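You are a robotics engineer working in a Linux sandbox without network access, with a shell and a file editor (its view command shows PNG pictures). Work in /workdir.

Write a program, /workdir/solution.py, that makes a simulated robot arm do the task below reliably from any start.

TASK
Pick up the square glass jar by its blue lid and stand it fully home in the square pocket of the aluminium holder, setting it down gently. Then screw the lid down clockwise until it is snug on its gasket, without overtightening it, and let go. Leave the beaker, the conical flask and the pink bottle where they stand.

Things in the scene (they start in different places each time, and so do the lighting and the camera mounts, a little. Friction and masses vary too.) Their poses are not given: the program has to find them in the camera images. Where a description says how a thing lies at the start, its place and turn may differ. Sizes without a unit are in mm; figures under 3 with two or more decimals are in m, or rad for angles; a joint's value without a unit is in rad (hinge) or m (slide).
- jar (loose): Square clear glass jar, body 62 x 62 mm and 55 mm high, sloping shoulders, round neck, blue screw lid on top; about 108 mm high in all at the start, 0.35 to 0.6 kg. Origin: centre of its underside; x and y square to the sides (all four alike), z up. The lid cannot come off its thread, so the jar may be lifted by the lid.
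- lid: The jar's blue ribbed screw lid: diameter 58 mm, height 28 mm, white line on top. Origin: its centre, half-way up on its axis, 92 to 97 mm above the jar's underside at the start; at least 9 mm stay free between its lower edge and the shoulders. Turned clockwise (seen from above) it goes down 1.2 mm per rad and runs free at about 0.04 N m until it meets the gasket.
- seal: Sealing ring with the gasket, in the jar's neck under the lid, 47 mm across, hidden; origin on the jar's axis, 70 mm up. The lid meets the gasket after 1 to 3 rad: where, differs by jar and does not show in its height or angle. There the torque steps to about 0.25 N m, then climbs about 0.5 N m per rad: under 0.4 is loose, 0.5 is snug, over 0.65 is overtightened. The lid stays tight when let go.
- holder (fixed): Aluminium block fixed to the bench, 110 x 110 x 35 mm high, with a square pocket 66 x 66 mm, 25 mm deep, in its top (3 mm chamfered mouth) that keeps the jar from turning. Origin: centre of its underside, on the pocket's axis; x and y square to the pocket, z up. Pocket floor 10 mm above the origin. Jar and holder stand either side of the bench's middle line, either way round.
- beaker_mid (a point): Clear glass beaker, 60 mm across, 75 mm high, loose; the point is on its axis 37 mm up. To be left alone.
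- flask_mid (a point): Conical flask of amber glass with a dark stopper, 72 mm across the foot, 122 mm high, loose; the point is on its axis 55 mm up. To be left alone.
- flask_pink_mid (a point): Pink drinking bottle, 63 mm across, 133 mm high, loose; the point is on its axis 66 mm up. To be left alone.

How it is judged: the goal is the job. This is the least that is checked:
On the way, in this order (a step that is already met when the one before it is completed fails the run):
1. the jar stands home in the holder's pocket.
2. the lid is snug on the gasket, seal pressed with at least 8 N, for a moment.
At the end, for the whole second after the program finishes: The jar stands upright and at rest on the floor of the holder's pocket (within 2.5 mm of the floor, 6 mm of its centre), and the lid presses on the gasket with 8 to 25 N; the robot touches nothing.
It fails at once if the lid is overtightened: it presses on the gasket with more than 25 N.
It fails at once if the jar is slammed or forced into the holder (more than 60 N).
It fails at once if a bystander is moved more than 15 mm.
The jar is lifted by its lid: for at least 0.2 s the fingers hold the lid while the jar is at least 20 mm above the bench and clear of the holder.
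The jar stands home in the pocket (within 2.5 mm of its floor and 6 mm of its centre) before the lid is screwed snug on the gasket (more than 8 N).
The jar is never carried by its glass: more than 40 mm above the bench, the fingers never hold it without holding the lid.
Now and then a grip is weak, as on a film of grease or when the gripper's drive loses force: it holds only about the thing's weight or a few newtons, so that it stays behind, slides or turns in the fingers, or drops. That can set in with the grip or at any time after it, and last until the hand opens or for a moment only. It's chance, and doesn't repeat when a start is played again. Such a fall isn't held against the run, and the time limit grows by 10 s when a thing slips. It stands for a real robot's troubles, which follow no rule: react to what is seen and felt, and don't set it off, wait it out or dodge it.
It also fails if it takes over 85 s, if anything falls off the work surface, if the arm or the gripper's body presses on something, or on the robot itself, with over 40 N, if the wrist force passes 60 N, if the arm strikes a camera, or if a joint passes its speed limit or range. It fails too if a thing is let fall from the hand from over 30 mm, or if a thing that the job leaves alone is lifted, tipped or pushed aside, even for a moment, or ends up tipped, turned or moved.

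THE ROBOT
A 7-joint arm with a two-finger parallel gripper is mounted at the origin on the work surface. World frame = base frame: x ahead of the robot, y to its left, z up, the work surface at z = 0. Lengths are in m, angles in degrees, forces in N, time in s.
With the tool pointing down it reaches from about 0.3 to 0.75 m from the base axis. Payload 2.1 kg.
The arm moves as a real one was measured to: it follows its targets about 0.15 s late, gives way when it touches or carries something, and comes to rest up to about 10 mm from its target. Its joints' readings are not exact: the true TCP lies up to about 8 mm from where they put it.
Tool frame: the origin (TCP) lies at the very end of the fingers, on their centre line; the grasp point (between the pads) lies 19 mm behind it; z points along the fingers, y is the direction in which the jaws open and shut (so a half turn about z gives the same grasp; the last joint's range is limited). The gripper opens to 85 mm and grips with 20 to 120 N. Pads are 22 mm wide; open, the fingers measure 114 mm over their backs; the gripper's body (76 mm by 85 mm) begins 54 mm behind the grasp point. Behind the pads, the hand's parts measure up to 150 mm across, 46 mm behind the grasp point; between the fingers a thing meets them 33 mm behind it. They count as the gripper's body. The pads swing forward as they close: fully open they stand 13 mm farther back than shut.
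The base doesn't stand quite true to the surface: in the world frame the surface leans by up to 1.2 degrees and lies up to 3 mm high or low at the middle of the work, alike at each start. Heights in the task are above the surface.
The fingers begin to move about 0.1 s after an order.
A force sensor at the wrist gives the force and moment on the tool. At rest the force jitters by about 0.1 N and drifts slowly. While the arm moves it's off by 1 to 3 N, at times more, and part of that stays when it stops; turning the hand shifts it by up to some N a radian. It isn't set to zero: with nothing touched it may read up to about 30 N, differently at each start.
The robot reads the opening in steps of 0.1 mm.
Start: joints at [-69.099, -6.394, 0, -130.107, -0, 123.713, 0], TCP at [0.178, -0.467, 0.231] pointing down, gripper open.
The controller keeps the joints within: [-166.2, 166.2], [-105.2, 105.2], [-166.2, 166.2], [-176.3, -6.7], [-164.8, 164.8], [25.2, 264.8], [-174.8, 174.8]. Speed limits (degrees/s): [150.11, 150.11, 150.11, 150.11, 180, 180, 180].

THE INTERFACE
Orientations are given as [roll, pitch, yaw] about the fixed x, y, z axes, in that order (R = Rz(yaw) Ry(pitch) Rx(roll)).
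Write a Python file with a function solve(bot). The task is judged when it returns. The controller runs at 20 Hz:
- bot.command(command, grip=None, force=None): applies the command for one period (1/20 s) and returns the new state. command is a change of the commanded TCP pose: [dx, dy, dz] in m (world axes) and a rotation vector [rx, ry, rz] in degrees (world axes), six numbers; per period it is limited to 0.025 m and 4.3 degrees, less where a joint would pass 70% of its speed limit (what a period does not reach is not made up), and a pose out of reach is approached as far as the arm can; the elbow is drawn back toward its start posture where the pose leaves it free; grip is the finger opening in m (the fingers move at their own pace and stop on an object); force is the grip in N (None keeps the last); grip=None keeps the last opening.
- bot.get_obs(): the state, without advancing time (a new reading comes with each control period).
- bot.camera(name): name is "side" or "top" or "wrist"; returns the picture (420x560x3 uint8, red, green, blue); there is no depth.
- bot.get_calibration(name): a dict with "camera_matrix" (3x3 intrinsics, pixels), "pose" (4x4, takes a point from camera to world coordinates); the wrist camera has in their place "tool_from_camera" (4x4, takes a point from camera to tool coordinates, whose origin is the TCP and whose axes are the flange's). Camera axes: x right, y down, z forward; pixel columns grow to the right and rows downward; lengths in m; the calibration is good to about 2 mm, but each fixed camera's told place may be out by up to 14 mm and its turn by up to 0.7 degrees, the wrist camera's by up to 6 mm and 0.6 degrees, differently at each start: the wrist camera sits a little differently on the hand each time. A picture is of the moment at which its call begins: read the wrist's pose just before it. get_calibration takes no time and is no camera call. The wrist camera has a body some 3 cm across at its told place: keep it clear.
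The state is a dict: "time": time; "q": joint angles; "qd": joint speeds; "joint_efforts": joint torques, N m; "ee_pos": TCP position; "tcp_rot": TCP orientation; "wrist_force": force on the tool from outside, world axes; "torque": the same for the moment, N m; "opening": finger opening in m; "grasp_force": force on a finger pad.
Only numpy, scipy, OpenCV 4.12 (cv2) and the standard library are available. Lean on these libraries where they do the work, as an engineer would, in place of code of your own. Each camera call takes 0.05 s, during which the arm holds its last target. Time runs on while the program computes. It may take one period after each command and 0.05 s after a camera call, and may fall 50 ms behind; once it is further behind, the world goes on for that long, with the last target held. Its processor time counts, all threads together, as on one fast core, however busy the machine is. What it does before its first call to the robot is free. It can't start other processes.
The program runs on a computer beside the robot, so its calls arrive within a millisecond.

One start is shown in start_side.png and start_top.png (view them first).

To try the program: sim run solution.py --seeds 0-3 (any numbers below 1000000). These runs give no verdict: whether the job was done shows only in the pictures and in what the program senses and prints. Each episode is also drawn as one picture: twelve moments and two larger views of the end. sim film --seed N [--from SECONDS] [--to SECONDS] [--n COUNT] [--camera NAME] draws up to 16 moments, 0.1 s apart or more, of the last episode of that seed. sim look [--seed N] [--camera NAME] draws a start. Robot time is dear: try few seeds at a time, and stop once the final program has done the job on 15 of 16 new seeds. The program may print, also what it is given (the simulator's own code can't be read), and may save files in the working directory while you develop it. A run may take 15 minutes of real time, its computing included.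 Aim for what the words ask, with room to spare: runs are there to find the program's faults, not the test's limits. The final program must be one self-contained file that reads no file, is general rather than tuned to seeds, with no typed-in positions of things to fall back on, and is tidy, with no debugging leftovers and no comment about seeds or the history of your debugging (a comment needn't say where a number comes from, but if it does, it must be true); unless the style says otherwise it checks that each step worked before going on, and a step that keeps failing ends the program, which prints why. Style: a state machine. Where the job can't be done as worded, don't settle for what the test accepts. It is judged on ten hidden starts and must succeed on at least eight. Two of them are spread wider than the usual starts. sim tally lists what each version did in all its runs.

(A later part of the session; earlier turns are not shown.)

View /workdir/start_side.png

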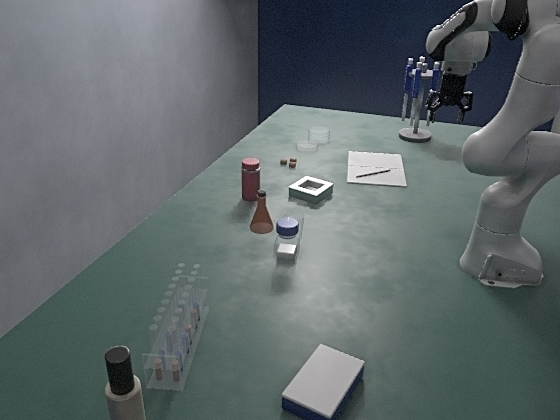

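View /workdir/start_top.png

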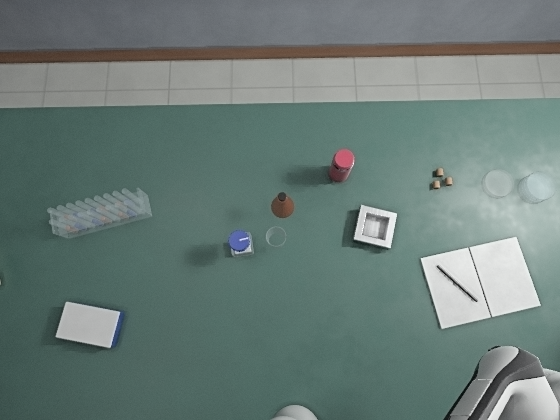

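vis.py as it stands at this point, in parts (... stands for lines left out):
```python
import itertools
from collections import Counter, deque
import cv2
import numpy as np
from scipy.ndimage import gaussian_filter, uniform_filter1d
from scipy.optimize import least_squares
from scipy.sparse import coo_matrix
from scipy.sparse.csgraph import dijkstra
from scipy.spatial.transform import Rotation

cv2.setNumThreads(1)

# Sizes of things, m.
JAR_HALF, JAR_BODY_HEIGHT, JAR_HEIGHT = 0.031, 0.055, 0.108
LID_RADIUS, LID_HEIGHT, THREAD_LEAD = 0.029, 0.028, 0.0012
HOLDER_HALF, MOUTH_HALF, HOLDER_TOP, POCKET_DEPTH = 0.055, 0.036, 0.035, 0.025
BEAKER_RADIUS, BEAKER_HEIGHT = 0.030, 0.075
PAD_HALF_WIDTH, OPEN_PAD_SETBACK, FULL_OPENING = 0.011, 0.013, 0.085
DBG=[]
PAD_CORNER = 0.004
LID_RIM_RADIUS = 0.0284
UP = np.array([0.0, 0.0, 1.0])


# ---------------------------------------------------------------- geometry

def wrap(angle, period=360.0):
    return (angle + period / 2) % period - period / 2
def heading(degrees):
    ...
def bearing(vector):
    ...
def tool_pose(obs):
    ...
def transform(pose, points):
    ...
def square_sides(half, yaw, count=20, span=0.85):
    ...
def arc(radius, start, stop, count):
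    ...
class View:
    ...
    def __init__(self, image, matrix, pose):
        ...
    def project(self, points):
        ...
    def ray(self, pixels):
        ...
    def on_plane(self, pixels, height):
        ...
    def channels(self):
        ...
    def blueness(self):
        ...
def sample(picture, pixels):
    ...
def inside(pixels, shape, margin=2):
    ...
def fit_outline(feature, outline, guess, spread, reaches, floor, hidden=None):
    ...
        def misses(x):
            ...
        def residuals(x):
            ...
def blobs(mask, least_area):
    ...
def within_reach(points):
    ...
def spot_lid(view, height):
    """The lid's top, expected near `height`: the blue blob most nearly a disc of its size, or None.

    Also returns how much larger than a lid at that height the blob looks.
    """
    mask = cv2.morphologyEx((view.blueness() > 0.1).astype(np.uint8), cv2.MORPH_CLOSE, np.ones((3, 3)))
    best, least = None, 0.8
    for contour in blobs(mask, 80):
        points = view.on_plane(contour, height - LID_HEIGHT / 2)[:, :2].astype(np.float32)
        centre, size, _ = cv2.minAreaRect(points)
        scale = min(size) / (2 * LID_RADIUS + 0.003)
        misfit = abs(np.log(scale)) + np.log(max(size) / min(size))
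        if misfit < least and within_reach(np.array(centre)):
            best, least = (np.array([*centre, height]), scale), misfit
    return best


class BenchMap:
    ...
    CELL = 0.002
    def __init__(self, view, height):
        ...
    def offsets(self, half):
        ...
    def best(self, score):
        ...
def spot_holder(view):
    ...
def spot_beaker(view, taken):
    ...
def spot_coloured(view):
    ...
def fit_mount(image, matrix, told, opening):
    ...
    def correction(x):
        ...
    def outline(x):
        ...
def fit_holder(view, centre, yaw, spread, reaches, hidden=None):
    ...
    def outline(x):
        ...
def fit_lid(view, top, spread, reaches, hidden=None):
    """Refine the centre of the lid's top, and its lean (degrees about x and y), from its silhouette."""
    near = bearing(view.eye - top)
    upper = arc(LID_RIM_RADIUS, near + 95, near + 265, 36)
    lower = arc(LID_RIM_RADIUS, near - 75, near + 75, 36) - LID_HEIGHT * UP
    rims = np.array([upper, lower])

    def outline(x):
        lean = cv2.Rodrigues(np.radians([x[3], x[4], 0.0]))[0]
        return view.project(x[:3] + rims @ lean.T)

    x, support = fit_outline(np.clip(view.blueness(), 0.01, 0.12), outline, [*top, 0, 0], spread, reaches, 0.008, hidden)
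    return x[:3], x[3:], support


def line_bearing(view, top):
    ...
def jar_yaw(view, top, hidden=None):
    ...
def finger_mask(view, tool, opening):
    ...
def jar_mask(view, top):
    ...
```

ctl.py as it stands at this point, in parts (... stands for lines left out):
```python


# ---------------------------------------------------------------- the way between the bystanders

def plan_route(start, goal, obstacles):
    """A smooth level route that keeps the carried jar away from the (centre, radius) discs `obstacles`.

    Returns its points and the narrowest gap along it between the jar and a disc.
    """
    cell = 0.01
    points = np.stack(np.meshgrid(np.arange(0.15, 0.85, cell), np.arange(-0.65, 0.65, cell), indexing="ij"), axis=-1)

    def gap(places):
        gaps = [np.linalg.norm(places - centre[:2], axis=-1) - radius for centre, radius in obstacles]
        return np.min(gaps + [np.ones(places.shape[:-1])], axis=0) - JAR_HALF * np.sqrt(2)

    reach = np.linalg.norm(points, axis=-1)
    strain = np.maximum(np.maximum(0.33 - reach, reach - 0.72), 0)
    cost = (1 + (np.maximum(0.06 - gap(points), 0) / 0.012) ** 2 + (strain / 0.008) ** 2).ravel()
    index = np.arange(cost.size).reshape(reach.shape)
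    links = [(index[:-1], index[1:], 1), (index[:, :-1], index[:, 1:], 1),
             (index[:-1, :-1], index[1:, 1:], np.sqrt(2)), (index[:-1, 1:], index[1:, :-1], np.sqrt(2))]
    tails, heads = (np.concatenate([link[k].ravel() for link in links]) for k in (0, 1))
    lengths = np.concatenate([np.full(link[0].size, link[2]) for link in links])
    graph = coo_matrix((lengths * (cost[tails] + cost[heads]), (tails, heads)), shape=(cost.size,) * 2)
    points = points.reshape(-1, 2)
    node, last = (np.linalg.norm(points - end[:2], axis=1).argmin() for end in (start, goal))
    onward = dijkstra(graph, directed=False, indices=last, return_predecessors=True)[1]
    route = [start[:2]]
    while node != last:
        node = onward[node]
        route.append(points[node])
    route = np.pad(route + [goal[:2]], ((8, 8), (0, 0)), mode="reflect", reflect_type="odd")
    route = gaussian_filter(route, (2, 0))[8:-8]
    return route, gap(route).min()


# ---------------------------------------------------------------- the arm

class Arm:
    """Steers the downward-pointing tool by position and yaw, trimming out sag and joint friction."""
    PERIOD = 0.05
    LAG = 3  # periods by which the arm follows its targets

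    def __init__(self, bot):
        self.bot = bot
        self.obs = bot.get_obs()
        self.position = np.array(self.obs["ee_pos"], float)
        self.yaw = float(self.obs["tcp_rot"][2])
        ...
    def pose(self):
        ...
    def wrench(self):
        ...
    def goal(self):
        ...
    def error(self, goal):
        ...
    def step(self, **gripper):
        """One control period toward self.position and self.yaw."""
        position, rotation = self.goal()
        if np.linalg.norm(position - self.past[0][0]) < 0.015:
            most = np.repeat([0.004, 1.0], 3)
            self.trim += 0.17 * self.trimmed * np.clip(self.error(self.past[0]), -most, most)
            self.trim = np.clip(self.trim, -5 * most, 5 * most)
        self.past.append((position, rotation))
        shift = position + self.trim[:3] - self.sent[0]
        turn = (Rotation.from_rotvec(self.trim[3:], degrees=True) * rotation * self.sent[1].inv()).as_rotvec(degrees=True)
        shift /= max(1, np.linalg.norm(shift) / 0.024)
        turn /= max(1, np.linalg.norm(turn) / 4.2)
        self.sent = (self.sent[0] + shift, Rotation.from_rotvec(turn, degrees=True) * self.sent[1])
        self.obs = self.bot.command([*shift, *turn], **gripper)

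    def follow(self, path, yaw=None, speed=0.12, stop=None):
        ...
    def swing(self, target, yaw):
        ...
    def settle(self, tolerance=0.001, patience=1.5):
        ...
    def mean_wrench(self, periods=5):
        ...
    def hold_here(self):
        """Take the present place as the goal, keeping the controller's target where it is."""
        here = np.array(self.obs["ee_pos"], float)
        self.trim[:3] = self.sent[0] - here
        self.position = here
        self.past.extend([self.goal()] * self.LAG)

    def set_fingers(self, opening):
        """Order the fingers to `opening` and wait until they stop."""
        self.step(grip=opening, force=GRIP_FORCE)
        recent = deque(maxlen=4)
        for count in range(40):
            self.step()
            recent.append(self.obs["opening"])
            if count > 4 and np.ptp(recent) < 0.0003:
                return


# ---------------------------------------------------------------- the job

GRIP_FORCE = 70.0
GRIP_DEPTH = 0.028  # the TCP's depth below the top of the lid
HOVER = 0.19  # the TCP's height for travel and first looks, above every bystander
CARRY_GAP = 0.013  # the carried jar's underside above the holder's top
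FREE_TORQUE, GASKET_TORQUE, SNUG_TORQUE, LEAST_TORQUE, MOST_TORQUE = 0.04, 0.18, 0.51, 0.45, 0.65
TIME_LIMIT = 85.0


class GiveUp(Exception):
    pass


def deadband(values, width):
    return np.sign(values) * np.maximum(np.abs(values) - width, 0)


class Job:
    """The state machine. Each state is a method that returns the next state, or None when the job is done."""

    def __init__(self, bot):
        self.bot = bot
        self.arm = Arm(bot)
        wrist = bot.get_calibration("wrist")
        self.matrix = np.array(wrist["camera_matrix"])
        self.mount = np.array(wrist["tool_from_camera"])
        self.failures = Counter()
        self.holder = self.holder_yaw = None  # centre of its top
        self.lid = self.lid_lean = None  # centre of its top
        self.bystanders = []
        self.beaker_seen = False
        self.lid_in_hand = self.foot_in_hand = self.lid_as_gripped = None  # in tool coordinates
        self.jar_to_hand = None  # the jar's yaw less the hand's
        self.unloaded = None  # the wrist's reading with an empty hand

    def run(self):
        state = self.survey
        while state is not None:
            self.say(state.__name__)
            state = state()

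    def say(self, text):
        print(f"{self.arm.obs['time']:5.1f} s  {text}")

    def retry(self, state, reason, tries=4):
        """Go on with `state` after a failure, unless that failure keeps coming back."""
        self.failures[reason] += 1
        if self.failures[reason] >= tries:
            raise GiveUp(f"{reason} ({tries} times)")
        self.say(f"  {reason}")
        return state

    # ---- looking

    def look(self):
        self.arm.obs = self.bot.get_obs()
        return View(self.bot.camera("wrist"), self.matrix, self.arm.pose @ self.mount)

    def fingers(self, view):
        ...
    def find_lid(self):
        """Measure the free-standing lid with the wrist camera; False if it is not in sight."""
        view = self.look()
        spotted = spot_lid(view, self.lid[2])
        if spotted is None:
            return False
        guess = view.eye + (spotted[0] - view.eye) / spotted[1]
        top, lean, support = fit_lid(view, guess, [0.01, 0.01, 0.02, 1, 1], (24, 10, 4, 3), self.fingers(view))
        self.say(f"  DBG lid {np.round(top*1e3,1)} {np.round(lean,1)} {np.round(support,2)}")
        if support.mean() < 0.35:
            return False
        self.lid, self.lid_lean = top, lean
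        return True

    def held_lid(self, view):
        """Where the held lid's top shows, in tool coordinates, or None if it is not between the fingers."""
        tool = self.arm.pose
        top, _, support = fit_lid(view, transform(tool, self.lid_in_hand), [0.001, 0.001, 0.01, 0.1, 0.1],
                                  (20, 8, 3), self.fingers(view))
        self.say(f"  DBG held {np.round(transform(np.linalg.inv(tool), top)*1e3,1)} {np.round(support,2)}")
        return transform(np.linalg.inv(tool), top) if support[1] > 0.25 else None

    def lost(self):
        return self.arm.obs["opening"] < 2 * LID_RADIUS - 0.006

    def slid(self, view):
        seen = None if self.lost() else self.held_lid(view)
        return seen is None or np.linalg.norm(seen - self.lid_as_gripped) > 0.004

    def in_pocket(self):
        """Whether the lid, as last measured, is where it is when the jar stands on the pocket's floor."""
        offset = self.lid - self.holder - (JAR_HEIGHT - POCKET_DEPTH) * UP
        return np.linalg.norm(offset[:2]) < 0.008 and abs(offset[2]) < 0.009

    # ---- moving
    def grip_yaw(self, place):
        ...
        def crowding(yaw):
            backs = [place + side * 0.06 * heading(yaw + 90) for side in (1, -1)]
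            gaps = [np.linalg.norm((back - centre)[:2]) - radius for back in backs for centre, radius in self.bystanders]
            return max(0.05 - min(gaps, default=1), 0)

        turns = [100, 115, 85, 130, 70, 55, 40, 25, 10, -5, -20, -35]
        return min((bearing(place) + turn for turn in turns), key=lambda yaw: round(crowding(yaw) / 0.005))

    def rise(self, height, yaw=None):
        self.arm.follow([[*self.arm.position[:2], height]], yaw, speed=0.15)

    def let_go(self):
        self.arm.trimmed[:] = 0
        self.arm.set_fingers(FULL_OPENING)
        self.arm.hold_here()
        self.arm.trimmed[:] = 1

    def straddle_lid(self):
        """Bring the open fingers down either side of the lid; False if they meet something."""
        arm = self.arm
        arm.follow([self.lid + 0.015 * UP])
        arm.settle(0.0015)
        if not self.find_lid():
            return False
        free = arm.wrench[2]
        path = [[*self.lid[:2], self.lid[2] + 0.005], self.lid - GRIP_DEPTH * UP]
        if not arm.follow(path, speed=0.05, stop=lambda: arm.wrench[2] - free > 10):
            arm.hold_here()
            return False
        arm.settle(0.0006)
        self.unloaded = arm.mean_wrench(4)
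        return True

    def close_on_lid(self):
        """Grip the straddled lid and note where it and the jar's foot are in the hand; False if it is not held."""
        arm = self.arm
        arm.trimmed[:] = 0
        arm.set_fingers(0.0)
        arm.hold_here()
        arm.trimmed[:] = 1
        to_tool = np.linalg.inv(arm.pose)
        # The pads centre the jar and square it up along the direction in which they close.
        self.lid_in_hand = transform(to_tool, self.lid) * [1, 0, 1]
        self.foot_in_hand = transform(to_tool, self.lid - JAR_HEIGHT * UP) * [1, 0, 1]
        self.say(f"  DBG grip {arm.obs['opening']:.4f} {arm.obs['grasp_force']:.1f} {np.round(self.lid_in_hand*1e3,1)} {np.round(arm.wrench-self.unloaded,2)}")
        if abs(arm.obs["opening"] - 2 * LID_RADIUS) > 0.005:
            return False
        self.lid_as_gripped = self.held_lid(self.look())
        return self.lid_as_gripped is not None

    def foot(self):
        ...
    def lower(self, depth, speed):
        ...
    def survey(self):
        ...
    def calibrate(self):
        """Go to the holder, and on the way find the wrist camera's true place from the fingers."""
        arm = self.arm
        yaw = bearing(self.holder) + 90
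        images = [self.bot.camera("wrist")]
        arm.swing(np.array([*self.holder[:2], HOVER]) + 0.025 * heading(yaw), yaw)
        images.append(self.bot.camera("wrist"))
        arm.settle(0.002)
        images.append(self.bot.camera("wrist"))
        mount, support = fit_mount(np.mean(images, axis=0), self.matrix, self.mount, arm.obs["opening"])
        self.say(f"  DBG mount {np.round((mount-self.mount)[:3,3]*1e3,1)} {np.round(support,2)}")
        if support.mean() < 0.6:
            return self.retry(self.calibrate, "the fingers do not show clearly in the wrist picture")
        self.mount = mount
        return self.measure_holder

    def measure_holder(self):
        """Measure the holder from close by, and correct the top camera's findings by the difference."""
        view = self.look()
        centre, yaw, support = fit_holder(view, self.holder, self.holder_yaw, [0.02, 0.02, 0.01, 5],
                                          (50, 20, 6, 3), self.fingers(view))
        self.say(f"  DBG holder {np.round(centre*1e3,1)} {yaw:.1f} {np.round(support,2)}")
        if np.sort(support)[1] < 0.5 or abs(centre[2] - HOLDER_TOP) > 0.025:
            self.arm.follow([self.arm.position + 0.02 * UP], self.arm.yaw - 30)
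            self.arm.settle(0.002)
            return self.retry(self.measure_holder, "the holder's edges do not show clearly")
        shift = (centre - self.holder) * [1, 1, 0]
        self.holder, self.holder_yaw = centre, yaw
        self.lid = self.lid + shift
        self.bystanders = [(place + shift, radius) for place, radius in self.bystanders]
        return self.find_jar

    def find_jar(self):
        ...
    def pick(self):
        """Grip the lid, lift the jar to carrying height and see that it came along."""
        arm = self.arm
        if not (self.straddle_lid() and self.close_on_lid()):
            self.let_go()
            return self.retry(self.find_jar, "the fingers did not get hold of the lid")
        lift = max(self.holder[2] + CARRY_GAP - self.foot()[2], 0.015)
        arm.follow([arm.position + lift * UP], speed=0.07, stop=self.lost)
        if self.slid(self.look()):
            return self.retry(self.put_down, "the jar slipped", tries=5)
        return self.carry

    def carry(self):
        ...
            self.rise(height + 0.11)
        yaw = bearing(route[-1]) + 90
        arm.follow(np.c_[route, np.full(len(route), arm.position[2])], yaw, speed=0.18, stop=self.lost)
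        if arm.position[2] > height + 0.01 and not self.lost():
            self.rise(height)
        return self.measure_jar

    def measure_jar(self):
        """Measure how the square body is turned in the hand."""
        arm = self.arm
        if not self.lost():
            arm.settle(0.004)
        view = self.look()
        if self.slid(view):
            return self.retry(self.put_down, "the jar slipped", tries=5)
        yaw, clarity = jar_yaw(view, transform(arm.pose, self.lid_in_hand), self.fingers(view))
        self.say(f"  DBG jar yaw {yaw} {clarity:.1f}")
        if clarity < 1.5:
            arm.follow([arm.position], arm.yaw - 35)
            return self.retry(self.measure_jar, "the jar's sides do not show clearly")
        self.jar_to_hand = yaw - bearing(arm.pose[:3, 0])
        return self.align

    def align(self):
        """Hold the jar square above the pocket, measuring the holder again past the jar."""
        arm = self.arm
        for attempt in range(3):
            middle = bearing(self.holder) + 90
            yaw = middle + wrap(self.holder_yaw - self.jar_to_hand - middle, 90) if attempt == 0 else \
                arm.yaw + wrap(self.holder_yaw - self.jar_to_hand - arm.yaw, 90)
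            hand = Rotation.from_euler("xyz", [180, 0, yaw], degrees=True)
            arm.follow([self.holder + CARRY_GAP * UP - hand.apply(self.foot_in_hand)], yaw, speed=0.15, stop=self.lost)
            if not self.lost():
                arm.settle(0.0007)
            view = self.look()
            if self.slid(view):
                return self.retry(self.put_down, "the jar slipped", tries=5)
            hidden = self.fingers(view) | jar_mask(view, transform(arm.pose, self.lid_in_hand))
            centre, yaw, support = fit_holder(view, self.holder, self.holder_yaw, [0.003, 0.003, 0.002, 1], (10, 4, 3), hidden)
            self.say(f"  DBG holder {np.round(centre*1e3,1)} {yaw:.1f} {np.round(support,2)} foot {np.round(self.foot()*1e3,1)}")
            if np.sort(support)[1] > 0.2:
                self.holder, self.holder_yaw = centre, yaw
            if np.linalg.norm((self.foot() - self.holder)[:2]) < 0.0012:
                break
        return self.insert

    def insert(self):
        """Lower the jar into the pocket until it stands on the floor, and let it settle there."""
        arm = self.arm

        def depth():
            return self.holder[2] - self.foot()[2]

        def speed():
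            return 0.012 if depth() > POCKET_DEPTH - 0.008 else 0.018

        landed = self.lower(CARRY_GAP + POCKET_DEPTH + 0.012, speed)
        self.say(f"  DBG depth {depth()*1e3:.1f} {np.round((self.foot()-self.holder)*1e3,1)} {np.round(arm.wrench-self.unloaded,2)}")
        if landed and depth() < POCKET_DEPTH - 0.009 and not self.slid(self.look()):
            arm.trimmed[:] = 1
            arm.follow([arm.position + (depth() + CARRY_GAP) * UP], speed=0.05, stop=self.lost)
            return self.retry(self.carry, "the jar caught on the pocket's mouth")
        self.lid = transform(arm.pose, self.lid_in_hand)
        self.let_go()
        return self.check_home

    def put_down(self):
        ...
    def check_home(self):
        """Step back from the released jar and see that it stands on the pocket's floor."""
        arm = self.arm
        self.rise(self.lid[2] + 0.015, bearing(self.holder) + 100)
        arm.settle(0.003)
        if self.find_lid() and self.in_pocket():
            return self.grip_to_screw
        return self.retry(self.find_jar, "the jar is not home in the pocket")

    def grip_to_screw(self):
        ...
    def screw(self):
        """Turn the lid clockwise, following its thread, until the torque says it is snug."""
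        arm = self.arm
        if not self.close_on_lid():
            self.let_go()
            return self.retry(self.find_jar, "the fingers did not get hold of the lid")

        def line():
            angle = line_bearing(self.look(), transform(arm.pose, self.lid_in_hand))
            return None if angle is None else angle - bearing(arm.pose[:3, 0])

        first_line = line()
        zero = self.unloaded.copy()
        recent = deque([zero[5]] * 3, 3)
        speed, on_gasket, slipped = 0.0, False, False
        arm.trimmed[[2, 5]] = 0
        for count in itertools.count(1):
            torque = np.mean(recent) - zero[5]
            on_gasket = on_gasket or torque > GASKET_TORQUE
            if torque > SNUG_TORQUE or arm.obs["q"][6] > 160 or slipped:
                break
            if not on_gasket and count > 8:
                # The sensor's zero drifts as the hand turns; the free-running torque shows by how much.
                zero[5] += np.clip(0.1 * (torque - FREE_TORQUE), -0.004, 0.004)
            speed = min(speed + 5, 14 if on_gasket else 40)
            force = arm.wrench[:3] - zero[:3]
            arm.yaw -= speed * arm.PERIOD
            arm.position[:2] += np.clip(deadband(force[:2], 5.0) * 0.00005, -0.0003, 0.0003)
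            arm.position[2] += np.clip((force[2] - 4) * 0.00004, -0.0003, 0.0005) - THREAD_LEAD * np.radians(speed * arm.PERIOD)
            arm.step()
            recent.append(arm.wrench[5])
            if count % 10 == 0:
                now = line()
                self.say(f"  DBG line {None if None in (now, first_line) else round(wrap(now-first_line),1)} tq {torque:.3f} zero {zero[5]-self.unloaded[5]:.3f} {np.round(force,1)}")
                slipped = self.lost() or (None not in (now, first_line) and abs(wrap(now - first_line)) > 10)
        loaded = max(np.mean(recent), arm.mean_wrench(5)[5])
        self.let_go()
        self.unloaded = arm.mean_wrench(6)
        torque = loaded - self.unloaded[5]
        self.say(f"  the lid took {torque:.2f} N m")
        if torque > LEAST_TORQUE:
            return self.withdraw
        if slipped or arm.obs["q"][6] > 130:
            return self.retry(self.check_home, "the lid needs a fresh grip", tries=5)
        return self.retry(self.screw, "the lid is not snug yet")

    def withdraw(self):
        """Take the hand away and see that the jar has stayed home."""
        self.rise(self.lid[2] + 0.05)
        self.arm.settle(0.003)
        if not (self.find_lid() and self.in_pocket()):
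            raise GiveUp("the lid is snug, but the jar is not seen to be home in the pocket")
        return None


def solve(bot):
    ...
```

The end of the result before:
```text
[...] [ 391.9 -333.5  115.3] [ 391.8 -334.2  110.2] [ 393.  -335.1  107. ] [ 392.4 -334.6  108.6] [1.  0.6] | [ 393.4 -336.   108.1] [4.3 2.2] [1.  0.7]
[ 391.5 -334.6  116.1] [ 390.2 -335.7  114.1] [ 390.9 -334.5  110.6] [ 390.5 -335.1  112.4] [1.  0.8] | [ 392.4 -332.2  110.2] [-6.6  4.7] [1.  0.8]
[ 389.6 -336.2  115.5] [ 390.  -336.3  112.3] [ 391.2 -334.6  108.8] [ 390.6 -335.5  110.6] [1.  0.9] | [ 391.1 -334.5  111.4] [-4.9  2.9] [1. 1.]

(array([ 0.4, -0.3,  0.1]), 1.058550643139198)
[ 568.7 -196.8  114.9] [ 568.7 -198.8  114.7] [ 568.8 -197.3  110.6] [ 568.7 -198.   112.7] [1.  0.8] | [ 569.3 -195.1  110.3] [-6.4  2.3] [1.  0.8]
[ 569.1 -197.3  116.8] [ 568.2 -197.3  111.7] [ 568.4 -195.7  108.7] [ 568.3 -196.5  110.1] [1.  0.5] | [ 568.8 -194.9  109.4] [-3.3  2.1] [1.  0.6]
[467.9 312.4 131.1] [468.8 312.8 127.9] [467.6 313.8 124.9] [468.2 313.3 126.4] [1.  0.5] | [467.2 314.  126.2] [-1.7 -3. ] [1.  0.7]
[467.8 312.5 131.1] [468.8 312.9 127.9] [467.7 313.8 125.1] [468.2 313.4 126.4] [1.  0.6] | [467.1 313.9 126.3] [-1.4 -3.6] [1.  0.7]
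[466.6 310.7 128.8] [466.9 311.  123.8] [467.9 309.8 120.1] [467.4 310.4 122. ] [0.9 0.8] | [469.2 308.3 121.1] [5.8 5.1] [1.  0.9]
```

```bash
cd /workdir; python3 - <<'E'
s=open('vis.py').read()
s=s.replace("LID_RIM_RADIUS = 0.0284\n","").replace("LID_RIM_RADIUS","LID_RADIUS")
s=s.replace('''    """Refine the centre of the lid's top, and its lean (degrees about x and y), from its silhouette."""''','''    """Refine the centre of the lid's top from its silhouette; the last two of `spread` allow it to lean."""''')
s=s.replace("return x[:3], x[3:], support","return x[:3], support")
open('vis.py','w').write(s)

s=open('ctl.py').read()
def rep(a,b):
    global s
    assert s.count(a)==1,(s.count(a),a)
    s=s.replace(a,b)
def between(a,b,new):
    global s
    i=s.index(a); j=s.index(b,i); s=s[:i]+new+s[j:]

between("def plan_route","    index = np.arange",'''def jar_gap(places, obstacles):
    """The gap between a jar at each of `places` and the nearest of the (centre, radius) discs `obstacles`."""
    gaps = [np.linalg.norm(places[..., :2] - centre[:2], axis=-1) - radius for centre, radius in obstacles]
    return np.min(gaps + [np.ones(places.shape[:-1])], axis=0) - JAR_HALF * np.sqrt(2)


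def place_cost(places, obstacles):
    """How unwelcome places are to the carried jar: near obstacles, or near the ends of the arm's reach."""
    reach = np.linalg.norm(places[..., :2], axis=-1)
    strain = np.maximum(np.maximum(0.33 - reach, reach - 0.72), 0)
    return 1 + (np.maximum(0.06 - jar_gap(places, obstacles), 0) / 0.012) ** 2 + (strain / 0.008) ** 2


def staging_spot(holder, start, obstacles):
    """A clear spot beside the holder with a clear straight way in, toward the middle of the bench if possible."""
    spots = holder + arc(0.125, 0, 350, 36)
    crowding = place_cost(np.linspace(spots, holder, 8), obstacles).mean(axis=0) + place_cost(spots, obstacles)
    detour = np.linalg.norm((spots - start)[:, :2], axis=1) + np.linalg.norm(spots[:, :2], axis=1) + np.abs(spots[:, 1])
    return spots[np.argmin(crowding + 10 * detour)]


def plan_route(start, goal, obstacles):
    """The points (x, y) of a smooth route for the carried jar round the obstacles."""
    points = np.stack(np.meshgrid(np.arange(0.15, 0.85, 0.01), np.arange(-0.65, 0.65, 0.01), indexing="ij"), axis=-1)
    cost = place_cost(points, obstacles).ravel()
''')
rep("reshape(reach.shape)","reshape(points.shape[:2])")
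rep('''    route = gaussian_filter(route, (2, 0))[8:-8]
    return route, gap(route).min()''','''    return gaussian_filter(route, (2, 0))[8:-8]''')
rep("self.trim = np.clip(self.trim, -5 * most, 5 * most)","self.trim = np.clip(self.trim, -TRIM_LIMIT, TRIM_LIMIT)")
rep("# ---------------------------------------------------------------- the arm\n",'''# ---------------------------------------------------------------- the arm

GRIP_FORCE = 70.0
TRIM_LIMIT = np.repeat([0.02, 3.0], 3)

''')
rep("GRIP_FORCE = 70.0\nGRIP_DEPTH","GRIP_DEPTH")
rep("self.lid = self.lid_lean = None","self.lid = None")
rep("FREE_TORQUE, GASKET_TORQUE, SNUG_TORQUE, LEAST_TORQUE, MOST_TORQUE = 0.04, 0.18, 0.51, 0.45, 0.65\nTIME_LIMIT = 85.0","FREE_TORQUE, GASKET_TORQUE, SNUG_TORQUE, LEAST_TORQUE = 0.04, 0.18, 0.51, 0.45")
between("        top, lean, support = fit_lid(view, guess","    def held_lid",'''        for lean in (1, 15):
            top, support = fit_lid(view, guess, [0.01, 0.01, 0.02, lean, lean], (24, 10, 4, 3), self.fingers(view))
            self.say(f"  DBG lid {np.round(top*1e3,1)} {lean} {np.round(support,2)}")
            if support.mean() > 0.55:
                self.lid = top
                return True
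        return False

''')
rep("top, _, support = fit_lid","top, support = fit_lid")
between("    def slid(self","    def in_pocket",'''    def grip_failing(self):
        return self.lost() or self.arm.obs["grasp_force"] < GRIP_FORCE / 3

    def slid(self, view):
        seen = None if self.grip_failing() else self.held_lid(view)
        return seen is None or np.linalg.norm(seen - self.lid_as_gripped) > 0.004

''')
rep("abs(offset[2]) < 0.009","abs(offset[2]) < 0.008")
between("    def let_go","    def close_on_lid",'''    def convey(self, path, yaw=None, speed=0.15):
        """Move the held jar; False if that was cut short because the grip failed or the jar met something."""
        arm = self.arm
        before = arm.wrench[:2]
        arrived = arm.follow(path, yaw, speed,
                             stop=lambda: self.grip_failing() or np.linalg.norm(arm.wrench[:2] - before) > 15)
        if not arrived:
            arm.hold_here()
        return arrived

    def straddle_lid(self):
        """Bring the open fingers down either side of the lid; False if they meet something."""
        arm = self.arm
        above = self.lid + LOOK_HEIGHT * UP
        if np.linalg.norm(arm.position - above) > 0.005:
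            arm.follow([above])
            arm.settle(0.003)
            if not self.find_lid():
                return False
        free = arm.wrench[2]
        path = [self.lid + 0.005 * UP, self.lid - GRIP_DEPTH * UP]
        if not arm.follow(path, speed=0.05, stop=lambda: arm.wrench[2] - free > 10):
            arm.hold_here()
            return False
        arm.settle(0.001)
        self.unloaded = arm.mean_wrench(4)
        return True

''')
s=s.replace("self.let_go()","self.arm.set_fingers(FULL_OPENING)")
rep('''        arm.trimmed[:] = 0
        arm.set_fingers(0.0)
        arm.hold_here()
        arm.trimmed[:] = 1
''','''        arm.set_fingers(0.0)
''')
between("    def set_fingers","# -------",'''    def set_fingers(self, opening):
        """Order the fingers to `opening` and wait until they stop, letting the hand find its own place."""
        self.trimmed[:] = 0
        self.step(grip=opening, force=GRIP_FORCE)
        recent = deque(maxlen=4)
        for count in range(40):
            self.step()
            recent.append(self.obs["opening"])
            if count > 4 and np.ptp(recent) < 0.0003:
                break
        self.hold_here()


''')
rep('''        self.past.extend([self.goal()] * self.LAG)
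''','''        self.past.extend([self.goal()] * self.LAG)
        self.trimmed[:] = 1
''')
rep("CARRY_GAP = ","LOOK_HEIGHT = 0.015  # the TCP's height above the lid for the last look at it\nCARRY_GAP = ")
rep('''        self.jar_to_hand = None''','''        self.perched = False  # picked from on top of the holder, so it may hang askew
        self.jar_to_hand = None''')
between("        lift = max(","    def measure_jar",'''        self.perched = np.linalg.norm((self.lid - self.holder)[:2]) < 0.1
        lift = max(self.holder[2] + CARRY_GAP - self.foot()[2], 0) + 0.015 * self.perched
        self.convey([arm.position + lift * UP], speed=0.07)
        if self.slid(self.look()):
            return self.slipped()
        return self.carry

    def carry(self):
        """Carry the jar to a spot beside the holder: low and round the bystanders, or else over them."""
        arm = self.arm
        spot = staging_spot(self.holder, arm.position, self.bystanders)
        route = plan_route(arm.position, spot, self.bystanders + [(self.holder, 0.02)])
        gaps = jar_gap(route, self.bystanders)
        self.say(f"  DBG gap {gaps.min():.3f} {gaps[0]:.3f} {np.round(spot,3)}")
        low = self.holder[2] + CARRY_GAP + self.foot_in_hand[2] + 0.015 * self.perched
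        way_round = self.beaker_seen and gaps.min() > min(gaps[0] - 0.005, 0.02)
        height = low if way_round else low + 0.11
        path = [[*arm.position[:2], height], *np.c_[route, np.full(len(route), height)], [*spot[:2], low]]
        if not self.convey(path, bearing(spot) + 90, speed=0.18):
            return self.slipped() if self.slid(self.look()) else self.retry(self.carry, "the carrying was interrupted")
        return self.put_down if self.perched else self.measure_jar

''')
rep('''        if not self.lost():
            arm.settle(0.004)
''','''        arm.mean_wrench(5)
''')
s=s.replace('return self.retry(self.put_down, "the jar slipped", tries=5)','return self.slipped()')
rep("    # ---- looking",'''    def slipped(self):
        return self.retry(self.put_down, "the jar slipped")

    # ---- looking''')
between("        for attempt in range(3):","            view = self.look()",'''        yaw = bearing(self.holder) + 90
        for _ in range(2):
            yaw += wrap(self.holder_yaw - self.jar_to_hand - yaw, 90)
            hand = Rotation.from_euler("xyz", [180, 0, yaw], degrees=True)
            arrived = self.convey([self.holder + CARRY_GAP * UP - hand.apply(self.foot_in_hand)], yaw)
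            if arrived:
                arm.settle(0.0015)
''')
between("            hidden = self.fingers(view) | jar_mask","        return self.insert",'''            if not arrived:
                return self.retry(self.align, "the carrying was interrupted")
            hidden = self.fingers(view) | jar_mask(view, transform(arm.pose, self.lid_in_hand))
            centre, turn, support = fit_holder(view, self.holder, self.holder_yaw, [0.003, 0.003, 0.0003, 1],
                                               (10, 4, 3), hidden)
            self.say(f"  DBG holder {np.round(centre*1e3,1)} {turn:.1f} {np.round(support,2)} foot {np.round(self.foot()*1e3,1)}")
            if min(support[::2].max(), support[1::2].max()) > 0.3:
                self.holder, self.holder_yaw = centre, turn
            if np.linalg.norm((self.foot() - self.holder)[:2]) < 0.0015:
                break
''')
rep('''            arm.trimmed[:] = 1
            arm.follow([arm.position + (depth() + CARRY_GAP) * UP], speed=0.05, stop=self.lost)''','''            self.convey([arm.position + (depth() + CARRY_GAP) * UP], speed=0.05)''')
rep("depth() < POCKET_DEPTH - 0.009","depth() < POCKET_DEPTH - 0.007")
rep('''        self.rise(self.lid[2] + 0.015, bearing(self.holder) + 100)
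''','''        arm.follow([[*arm.position[:2], self.lid[2] + 0.005], self.lid + LOOK_HEIGHT * UP], bearing(self.holder) + 100, 0.08)
''')
rep("arm.trimmed[[2, 5]] = 0","arm.trimmed[2:] = 0")
rep("self.rise(self.lid[2] + 0.05)","self.rise(self.lid[2] + 0.04)")
rep("yaw, speed=0.15)\n\n    def convey","speed=0.08)\n\n    def convey")
rep("def rise(self, height, yaw=None)","def rise(self, height)")
open('ctl.py','w').write(s)
E
cat vis.py ctl.py wrap.py > dev.py; sim run dev.py --seeds 1-5 | grep -v "DBG line"
```

```text
seed 1: ran (41.26 s, 0.21 s of it while the program computed)
  peaks (forces smoothed over 0.04 s; joint_speed as a share of its limit): {'wrist_N': 11.73, 'joint_speed': 0.24}
  printed:
      0.0 s  survey
      0.0 s    DBG [0.399 0.334 0.108] [ 0.408 -0.106  0.035] [[0.637, 0.038], [0.756, -0.082], [0.46, 0.058]]
      0.0 s  calibrate
      3.4 s    DBG mount [-2.4 -3.6  1. ] [1. 1. 1. 0. 1. 1.]
      3.4 s  measure_holder
      3.5 s    DBG holder [ 423.5 -131.1   32.9] 81.8 [0. 1. 1. 1.]
      3.5 s  find_jar
      5.7 s    DBG lid [412.  314.4 115.9] 1 [1.   0.78]
      5.7 s  pick
      7.6 s    DBG lid [410.8 315.3 115.1] 1 [1.   0.64]
     11.3 s    DBG grip 0.0563 75.6 [  1.2  -0.  -28. ] [ 0.57  0.45 -1.36  0.11 -0.11  0.  ]
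     11.3 s    DBG held [  2.5  -0.2 -27.8] [0.17 0.58]
     12.5 s    DBG held [  2.7  -0.2 -27.7] [0.17 0.53]
     12.5 s  carry
     12.5 s    DBG gap 0.062 0.215 [ 0.343 -0.035  0.033]
     15.2 s  measure_jar
     15.5 s    DBG held [  2.1  -0.7 -28.1] [0.19 0.44]
     15.5 s    DBG jar yaw 3.5 4.6
     15.5 s  align
     18.5 s    DBG held [  2.3  -0.3 -27.6] [0.22 0.42]
     18.5 s    DBG holder [ 424.5 -129.2   32.8] 81.9 [0.   0.5  1.   0.45] foot [ 421.2 -130.1   46.6]
     20.3 s    DBG held [  2.1  -0.2 -27.7] [0.19 0.5 ]
     20.3 s    DBG holder [ 424.4 -129.1   32.8] 81.9 [0.  0.6 1.  0.4] foot [ 424.1 -129.    47.3]
     20.3 s  insert
     23.8 s    DBG depth 21.3 [  1.3   0.1 -21.3] [ 2.13  2.39  3.08  0.41  0.09 -0.12]
     24.3 s  check_home
     26.6 s    DBG lid [ 425.9 -129.2  119.2] 1 [0.94 0.64]
     26.6 s  grip_to_screw
     29.8 s  screw
     30.3 s    DBG grip 0.0564 75.4 [  0.3  -0.  -28.1] [-0.11 -0.22 -1.42 -0.09  0.09  0.02]
     30.3 s    DBG held [  1.3  -0.1 -27.9] [0.22 0.5 ]
     37.3 s    the lid took 0.50 N m
     37.3 s  withdraw
     39.9 s    DBG lid [ 424.6 -132.4  117. ] 1 [1.   0.81]
    Done: the jar is home and its lid is snug.
    /workdir/d/r_179921518174.pkl
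seed 2: ran (46.39 s, 0.19 s of it while the program computed)
  peaks (forces smoothed over 0.04 s; joint_speed as a share of its limit): {'wrist_N': 6.21, 'joint_speed': 0.25}
  printed:
      0.0 s  survey
      0.0 s    DBG [ 0.401 -0.332  0.108] [0.63  0.284 0.035] [[0.68, 0.006], [0.807, -0.044], [0.52, 0.032]]
      0.0 s  calibrate
      4.3 s    DBG mount [-4.6  2.2 -0.6] [1. 1. 1. 1. 1. 1.]
      4.3 s  measure_holder
      4.4 s    DBG holder [621.1 278.7  40.7] 53.5 [1.   1.   1.   0.95]
      4.4 s  find_jar
      7.2 s    DBG lid [ 390.2 -335.4  111.1] 1 [1.   0.75]
      7.2 s  pick
      8.7 s    DBG lid [ 391.5 -333.7  109.2] 1 [1.   0.72]
     12.5 s    DBG grip 0.0561 75.1 [ -1.    0.  -27.5] [ 0.42 -0.47 -0.05 -0.05 -0.   -0.  ]
     12.5 s    DBG held [  0.3  -0.5 -26.3] [0.25 0.39]
     13.9 s    DBG held [  0.4  -0.5 -26. ] [0.25 0.56]
     13.9 s  carry
     13.9 s    DBG gap 0.056 0.305 [0.559 0.17  0.041]
     18.0 s  measure_jar
     18.3 s    DBG held [  0.1  -0.3 -26.4] [0.25 0.53]
     18.3 s    DBG jar yaw 72.0 4.4
     18.3 s  align
     21.3 s    DBG held [ -0.   -0.4 -26.2] [0.25 0.56]
     21.3 s    DBG holder [619.1 280.7  40.7] 53.6 [0.15 0.   1.   1.  ] foot [616.4 276.1  54.8]
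     21.8 s    DBG held [  0.2  -0.1 -26.1] [0.28 0.56]
     21.8 s    DBG holder [619.  280.8  40.7] 53.6 [0.15 0.   1.   1.  ] foot [618.5 281.4  54.1]
     21.8 s  insert
     23.8 s    DBG depth 0.7 [ 2.3  0.  -0.7] [-1.09 -1.91  4.56 -0.49  0.35  0.06]
     23.8 s    DBG held [  0.4  -0.2 -26.3] [0.25 0.64]
     24.3 s    the jar caught on the pocket's mouth
     24.3 s  carry
     24.3 s    DBG gap 0.079 0.202 [0.539 0.185 0.041]
     26.0 s  measure_jar
     26.3 s    DBG held [  0.1  -1.  -27. ] [0.11 0.69]
     26.3 s    DBG jar yaw 77.5 4.9
     26.3 s  align
     28.4 s    DBG held [  0.1  -0.2 -26.3] [0.28 0.53]
     28.4 s    DBG holder [618.8 280.9  40.7] 53.6 [0.1 0.  1.  1. ] foot [619.5 281.8  54. ]
     28.4 s  insert
     30.3 s    DBG depth 0.9 [ 1.6  0.1 -0.9] [-0.82 -1.67  4.45 -0.35  0.25  0.03]
     30.3 s    DBG held [  0.3  -0.2 -26.4] [0.25 0.56]
     30.9 s    the jar caught on the pocket's mouth
     30.9 s  carry
     30.9 s    DBG gap 0.079 0.202 [0.538 0.185 0.041]
     32.6 s  measure_jar
     32.8 s    DBG held [ -0.1  -0.1 -26.3] [0.28 0.44]
     32.8 s    DBG jar yaw 79.0 4.6
     32.8 s  align
     35.4 s    DBG held [  0.1  -0.2 -26.1] [0.28 0.5 ]
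     35.4 s    DBG holder [618.9 281.   40.7] 53.6 [0.1 0.  1.  1. ] foot [620.1 279.9  53.3]
     35.8 s    DBG held [  0.1  -0.2 -26.2] [0.28 0.47]
     35.8 s    DBG holder [618.8 280.9  40.7] 53.6 [0.1 0.  1.  1. ] foot [619.6 281.   53.3]
     35.8 s  insert
     37.8 s    DBG depth 0.9 [ 1.7  0.1 -0.9] [-0.89 -2.01  4.76 -0.47  0.39  0.04]
     37.8 s    DBG held [  0.4  -0.2 -26.3] [0.25 0.64]
     38.4 s    the jar caught on the pocket's mouth
     38.4 s  carry
     38.4 s    DBG gap 0.079 0.202 [0.538 0.185 0.041]
     40.1 s  measure_jar
     40.3 s    DBG held [  0.4  -0.6 -26.2] [0.22 0.67]
     40.3 s    DBG jar yaw 82.0 5.6
     40.3 s  align
     42.4 s    DBG held [  0.1  -0.2 -26.2] [0.28 0.44]
     42.4 s    DBG holder [618.8 281.   40.7] 53.6 [0.05 0.   1.   1.  ] foot [619.8 281.3  53.8]
     42.4 s  insert
     44.5 s    DBG depth 0.9 [ 1.4 -0.3 -0.9] [-0.64 -1.67  4.35 -0.34  0.22  0.04]
     44.5 s    DBG held [  0.4  -0.2 -26.3] [0.25 0.61]
    Stopped: the jar caught on the pocket's mouth (4 times)
    /workdir/d/r_179921518999.pkl
seed 3: ran (37.28 s, 0.17 s of it while the program computed)
  peaks (forces smoothed over 0.04 s; joint_speed as a share of its limit): {'wrist_N': 9.55, 'joint_speed': 0.26}
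  printed:
      0.0 s  survey
      0.0 s    DBG [0.351 0.245 0.108] [ 0.392 -0.22   0.035] [[0.66, 0.01], [0.801, 0.07], [0.496, -0.02]]
      0.0 s  calibrate
      3.2 s    DBG mount [0.4 1.1 2.6] [1. 1. 1. 1. 1. 1.]
      3.2 s  measure_holder
      3.2 s    DBG holder [ 393.9 -215.5   33.3] 62.0 [0. 1. 1. 1.]
      3.2 s  find_jar
      5.2 s    DBG lid [355.6 251.3 114.4] 1 [1.   0.69]
      5.2 s  pick
      6.7 s    DBG lid [354.2 252.7 112.4] 1 [1.   0.64]
     10.5 s    DBG grip 0.0563 75.2 [  0.1   0.  -27.8] [ 0.44  0.26 -1.25  0.05 -0.13  0.01]
     10.5 s    DBG held [  1.4   0.  -27. ] [0.28 0.33]
     11.7 s    DBG held [  1.2  -0.  -26.9] [0.28 0.33]
     11.7 s  carry
     11.7 s    DBG gap 0.074 0.230 [ 0.351 -0.098  0.033]
     14.3 s  measure_jar
     14.5 s    DBG held [  1.3  -0.6 -27.4] [0.28 0.42]
     14.5 s    DBG jar yaw 2.5 4.5
     14.5 s  align
     17.5 s    DBG held [  1.5  -0.4 -26.7] [0.28 0.53]
     17.5 s    DBG holder [ 395.  -214.4   33.2] 62.1 [0.   0.6  1.   0.35] foot [ 391.8 -214.1   46.5]
     18.6 s    DBG held [  1.7  -0.3 -26.5] [0.28 0.5 ]
     18.6 s    DBG holder [ 394.9 -214.3   33.1] 62.1 [0.   0.65 1.   0.35] foot [ 393.7 -213.6   46.9]
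     18.6 s  insert
     22.1 s    DBG depth 24.4 [  2.3  -0.4 -24.4] [ 0.87  1.9   3.75  0.46 -0.05 -0.03]
     22.6 s  check_home
     24.7 s    DBG lid [ 396.9 -214.9  117.5] 1 [1.   0.47]
     24.7 s  grip_to_screw
     27.9 s  screw
     28.4 s    DBG grip 0.0561 75.5 [  0.6   0.  -27.2] [ 0.16 -0.42 -1.63 -0.1   0.08  0.02]
     28.4 s    DBG held [  1.7  -0.4 -26.5] [0.28 0.36]
     33.5 s    the lid took 0.53 N m
     33.5 s  withdraw
     35.9 s    DBG lid [ 396.3 -216.4  114.4] 1 [1.   0.64]
    Done: the jar is home and its lid is snug.
    /workdir/d/r_179921517810.pkl
seed 4: ran (47.47 s, 0.22 s of it while the program computed)
  peaks (forces smoothed over 0.04 s; joint_speed as a share of its limit): {'wrist_N': 5.57, 'joint_speed': 0.27}
  printed:
      0.0 s  survey
      0.0 s    DBG [ 0.516 -0.272  0.108] [0.55  0.3   0.035] [[0.642, 0.014], [0.79, -0.085], [0.466, 0.046]]
      0.0 s  calibrate
      5.2 s    DBG mount [ 0.7  0.6 -4.7] [1. 1. 1. 1. 1. 1.]
      5.2 s  measure_holder
      5.3 s    DBG holder [563.9 300.3  41.8] 63.2 [1.  0.9 1.  0.2]
      5.3 s  find_jar
      7.9 s    DBG lid [ 531.7 -280.9  108.4] 1 [1.   0.78]
      7.9 s  pick
     10.0 s    DBG lid [ 532.2 -279.4  106.3] 1 [1.  0.5]
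     13.8 s    DBG grip 0.0561 75.6 [ -0.   -0.  -27.5] [ 0.83 -0.36 -1.07 -0.05 -0.16 -0.02]
     13.8 s    DBG held [  1.5  -0.5 -26.1] [0.67 0.61]
     15.3 s    DBG held [  1.3  -0.5 -26.2] [0.72 0.42]
     15.3 s  carry
     15.3 s    DBG gap 0.056 0.235 [0.521 0.183 0.042]
     19.6 s  measure_jar
     19.9 s    DBG held [  1.8  -0.3 -25.5] [0.69 0.61]
     19.9 s    DBG jar yaw 2.0 6.0
     19.9 s  align
     22.9 s    DBG held [  1.5  -0.4 -25.5] [0.72 0.61]
     22.9 s    DBG holder [562.2 301.3  41.8] 63.2 [0.   0.   1.   0.95] foot [559.4 298.   56. ]
     23.4 s    DBG held [  1.4  -0.3 -25.9] [0.75 0.42]
     23.4 s    DBG holder [562.1 301.4  41.8] 63.1 [0. 0. 1. 1.] foot [561.2 301.3  55.3]
     23.4 s  insert
     25.5 s    DBG depth 3.2 [ 1.8  0.  -3.2] [-0.53 -2.01  3.99 -0.38  0.36  0.05]
     25.5 s    DBG held [  1.5  -0.3 -26.1] [0.67 0.64]
     26.2 s    the jar caught on the pocket's mouth
     26.2 s  carry
     26.2 s    DBG gap 0.074 0.195 [0.5   0.193 0.042]
     27.6 s  measure_jar
     27.8 s    DBG held [  1.6  -0.5 -25.8] [0.72 0.56]
     27.8 s    DBG jar yaw 5.5 6.8
     27.8 s  align
     30.2 s    DBG held [  1.6  -0.4 -25.6] [0.75 0.64]
     30.2 s    DBG holder [562.  301.5  41.8] 63.1 [0. 0. 1. 1.] foot [560.9 302.8  55.1]
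     30.6 s    DBG held [  1.4  -0.3 -25.7] [0.72 0.5 ]
     30.6 s    DBG holder [562.  301.5  41.8] 63.1 [0. 0. 1. 1.] foot [561.8 300.9  54.9]
     30.6 s  insert
     32.7 s    DBG depth 3.1 [ 1.4 -0.5 -3.1] [ 0.24 -1.69  3.68 -0.32  0.08  0.04]
     32.7 s    DBG held [  1.4  -0.3 -26.2] [0.67 0.5 ]
     33.4 s    the jar caught on the pocket's mouth
     33.4 s  carry
     33.4 s    DBG gap 0.074 0.194 [0.5   0.193 0.042]
     34.8 s  measure_jar
     35.0 s    DBG held [  1.7  -0.3 -25.4] [0.78 0.58]
     35.0 s    DBG jar yaw 6.0 6.6
     35.0 s  align
     37.1 s    DBG held [  1.5  -0.3 -25.8] [0.72 0.5 ]
     37.1 s    DBG holder [561.9 301.5  41.8] 63.2 [0. 0. 1. 1.] foot [562.3 302.   55.1]
     37.1 s  insert
     39.1 s    DBG depth 3.3 [ 1.4  0.2 -3.3] [-0.29 -1.35  3.94 -0.23  0.29 -0.05]
     39.1 s    DBG held [  1.6  -0.4 -26. ] [0.67 0.64]
     39.8 s    the jar caught on the pocket's mouth
     39.8 s  carry
     39.8 s    DBG gap 0.074 0.195 [0.499 0.193 0.042]
     41.2 s  measure_jar
     41.4 s    DBG held [  1.8  -0.2 -25.4] [0.75 0.56]
     41.4 s    DBG jar yaw 6.0 6.1
     41.4 s  align
     43.5 s    DBG held [  1.4  -0.3 -25.8] [0.72 0.5 ]
     43.5 s    DBG holder [562.  301.5  41.8] 63.1 [0.  0.  1.  0.9] foot [563.  301.6  54.7]
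     43.5 s  insert
     45.5 s    DBG depth 3.1 [ 1.3  0.3 -3.1] [-0.15 -1.42  3.84 -0.24  0.21 -0.03]
     45.5 s    DBG held [  1.5  -0.3 -26.1] [0.67 0.61]
    Stopped: the jar caught on the pocket's mouth (4 times)
    /workdir/d/r_179921518655.pkl
seed 5: ran (53.28 s, 0.17 s of it while the program computed)
  peaks (forces smoothed over 0.04 s; joint_speed as a share of its limit): {'wrist_N': 6.06, 'joint_speed': 0.27}
  printed:
      0.0 s  survey
      0.0 s    DBG [0.508 0.076 0.108] [0.296 0.556 0.035] [[0.638, 0.047], [0.782, 0.05], [0.558, -0.012]]
      0.0 s  calibrate
      6.0 s    DBG mount [ 3.8  2.7 -2.7] [0.92 1.   1.   1.   1.   1.  ]
      6.0 s  measure_holder
      6.0 s    DBG holder [296.  554.7  22.3] 77.7 [0. 1. 1. 1.]
      6.0 s  find_jar
      8.5 s    DBG lid [512.5  73.6 110.1] 1 [1.   0.75]
      8.5 s  pick
     10.3 s    DBG lid [511.3  75.9 107.9] 1 [1.   0.64]
     13.7 s    DBG grip 0.0563 75.7 [ -0.8  -0.  -27. ] [ 0.58  0.09 -1.04  0.06 -0.14 -0.01]
     13.7 s    DBG held [  0.1  -0.1 -27. ] [0.78 0.44]
     14.7 s    DBG held [  0.1  -0.3 -27.1] [0.75 0.44]
     14.7 s  carry
     14.7 s    DBG gap 0.028 0.028 [0.296 0.43  0.022]
     17.8 s  measure_jar
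     18.0 s    DBG held [  0.3  -0.7 -27.3] [0.75 0.47]
     18.0 s    DBG jar yaw 81.5 4.7
     18.0 s  align
     21.0 s    DBG held [ -0.   -0.7 -27.3] [0.75 0.44]
     21.0 s    DBG holder [292.7 557.7  22.3] 77.9 [0.  0.  0.5 1. ] foot [293.8 550.   36.5]
     22.5 s    DBG held [  0.3  -0.5 -27. ] [0.75 0.53]
     22.5 s    DBG holder [292.6 557.2  22.3] 77.9 [0. 0. 1. 1.] foot [292.2 557.   34.8]
     22.5 s  insert
     24.8 s    DBG depth 12.1 [  0.7   1.6 -12.1] [-0.92 -1.98  5.07 -0.48  0.27 -0.11]
     24.8 s    DBG held [  0.5  -0.7 -27.1] [0.78 0.67]
     25.8 s    the jar caught on the pocket's mouth
     25.8 s  carry
     25.8 s    DBG gap 0.469 0.534 [0.25  0.44  0.022]
     27.9 s  measure_jar
     28.1 s    DBG held [  0.1  -0.8 -27.4] [0.78 0.53]
     28.1 s    DBG jar yaw 86.5 4.7
     28.1 s  align
     31.1 s    DBG held [  0.6  -0.7 -26.9] [0.78 0.58]
     31.1 s    DBG holder [292.4 556.9  22.3] 77.9 [0. 0. 1. 1.] foot [291.3 558.2  34.7]
     31.5 s    DBG held [  0.4  -0.6 -26.9] [0.75 0.53]
     31.5 s    DBG holder [292.4 556.9  22.3] 77.9 [0. 0. 1. 1.] foot [292.6 557.5  34.7]
     31.5 s  insert
     34.0 s    DBG depth 12.2 [  1.3   1.  -12.2] [-0.5  -1.97  3.95 -0.46  0.17 -0.11]
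     34.0 s    DBG held [  0.3  -0.5 -27.1] [0.75 0.58]
     35.1 s    the jar caught on the pocket's mouth
     35.1 s  carry
     35.1 s    DBG gap 0.469 0.533 [0.25  0.439 0.022]
     37.6 s  measure_jar
     37.8 s    DBG held [ -0.2  -0.8 -27.7] [0.78 0.44]
     37.8 s    DBG jar yaw 86.0 4.8
     37.8 s  align
     39.9 s    DBG held [  0.5  -0.6 -26.9] [0.75 0.53]
     39.9 s    DBG holder [292.4 556.9  22.3] 77.9 [0. 0. 1. 1.] foot [292.3 557.8  35.5]
     39.9 s  insert
     42.5 s    DBG depth 12.1 [ -0.1   0.4 -12.1] [-1.09 -1.59  3.94 -0.42  0.28 -0.12]
     42.5 s    DBG held [  0.4  -0.6 -27.1] [0.75 0.64]
     43.5 s    the jar caught on the pocket's mouth
     43.5 s  carry
     43.5 s    DBG gap 0.469 0.534 [0.25  0.439 0.022]
     46.0 s  measure_jar
     46.3 s    DBG held [  0.   -0.9 -27.7] [0.78 0.39]
     46.3 s    DBG jar yaw 86.0 4.8
     46.3 s  align
     48.3 s    DBG held [  0.4  -0.6 -26.9] [0.75 0.53]
     48.3 s    DBG holder [292.4 556.9  22.3] 77.9 [0. 0. 1. 1.] foot [293.3 557.6  35.2]
     48.3 s  insert
     50.9 s    DBG depth 12.1 [  0.2   0.3 -12.1] [-0.8  -1.62  3.71 -0.36  0.18 -0.11]
     50.9 s    DBG held [  0.3  -0.5 -27.2] [0.75 0.53]
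    Stopped: the jar caught on the pocket's mouth (4 times)
    /workdir/d/r_179921523046.pkl
seed 1 drawn, picture: /workdir/pics/film_10_1.png
seed 2 drawn, picture: /workdir/pics/film_10_2.png
seed 3 drawn, picture: /workdir/pics/film_10_3.png
seed 4 drawn, picture: /workdir/pics/film_10_4.png
seed 5 drawn, picture: /workdir/pics/film_10_5.png
5 run
```

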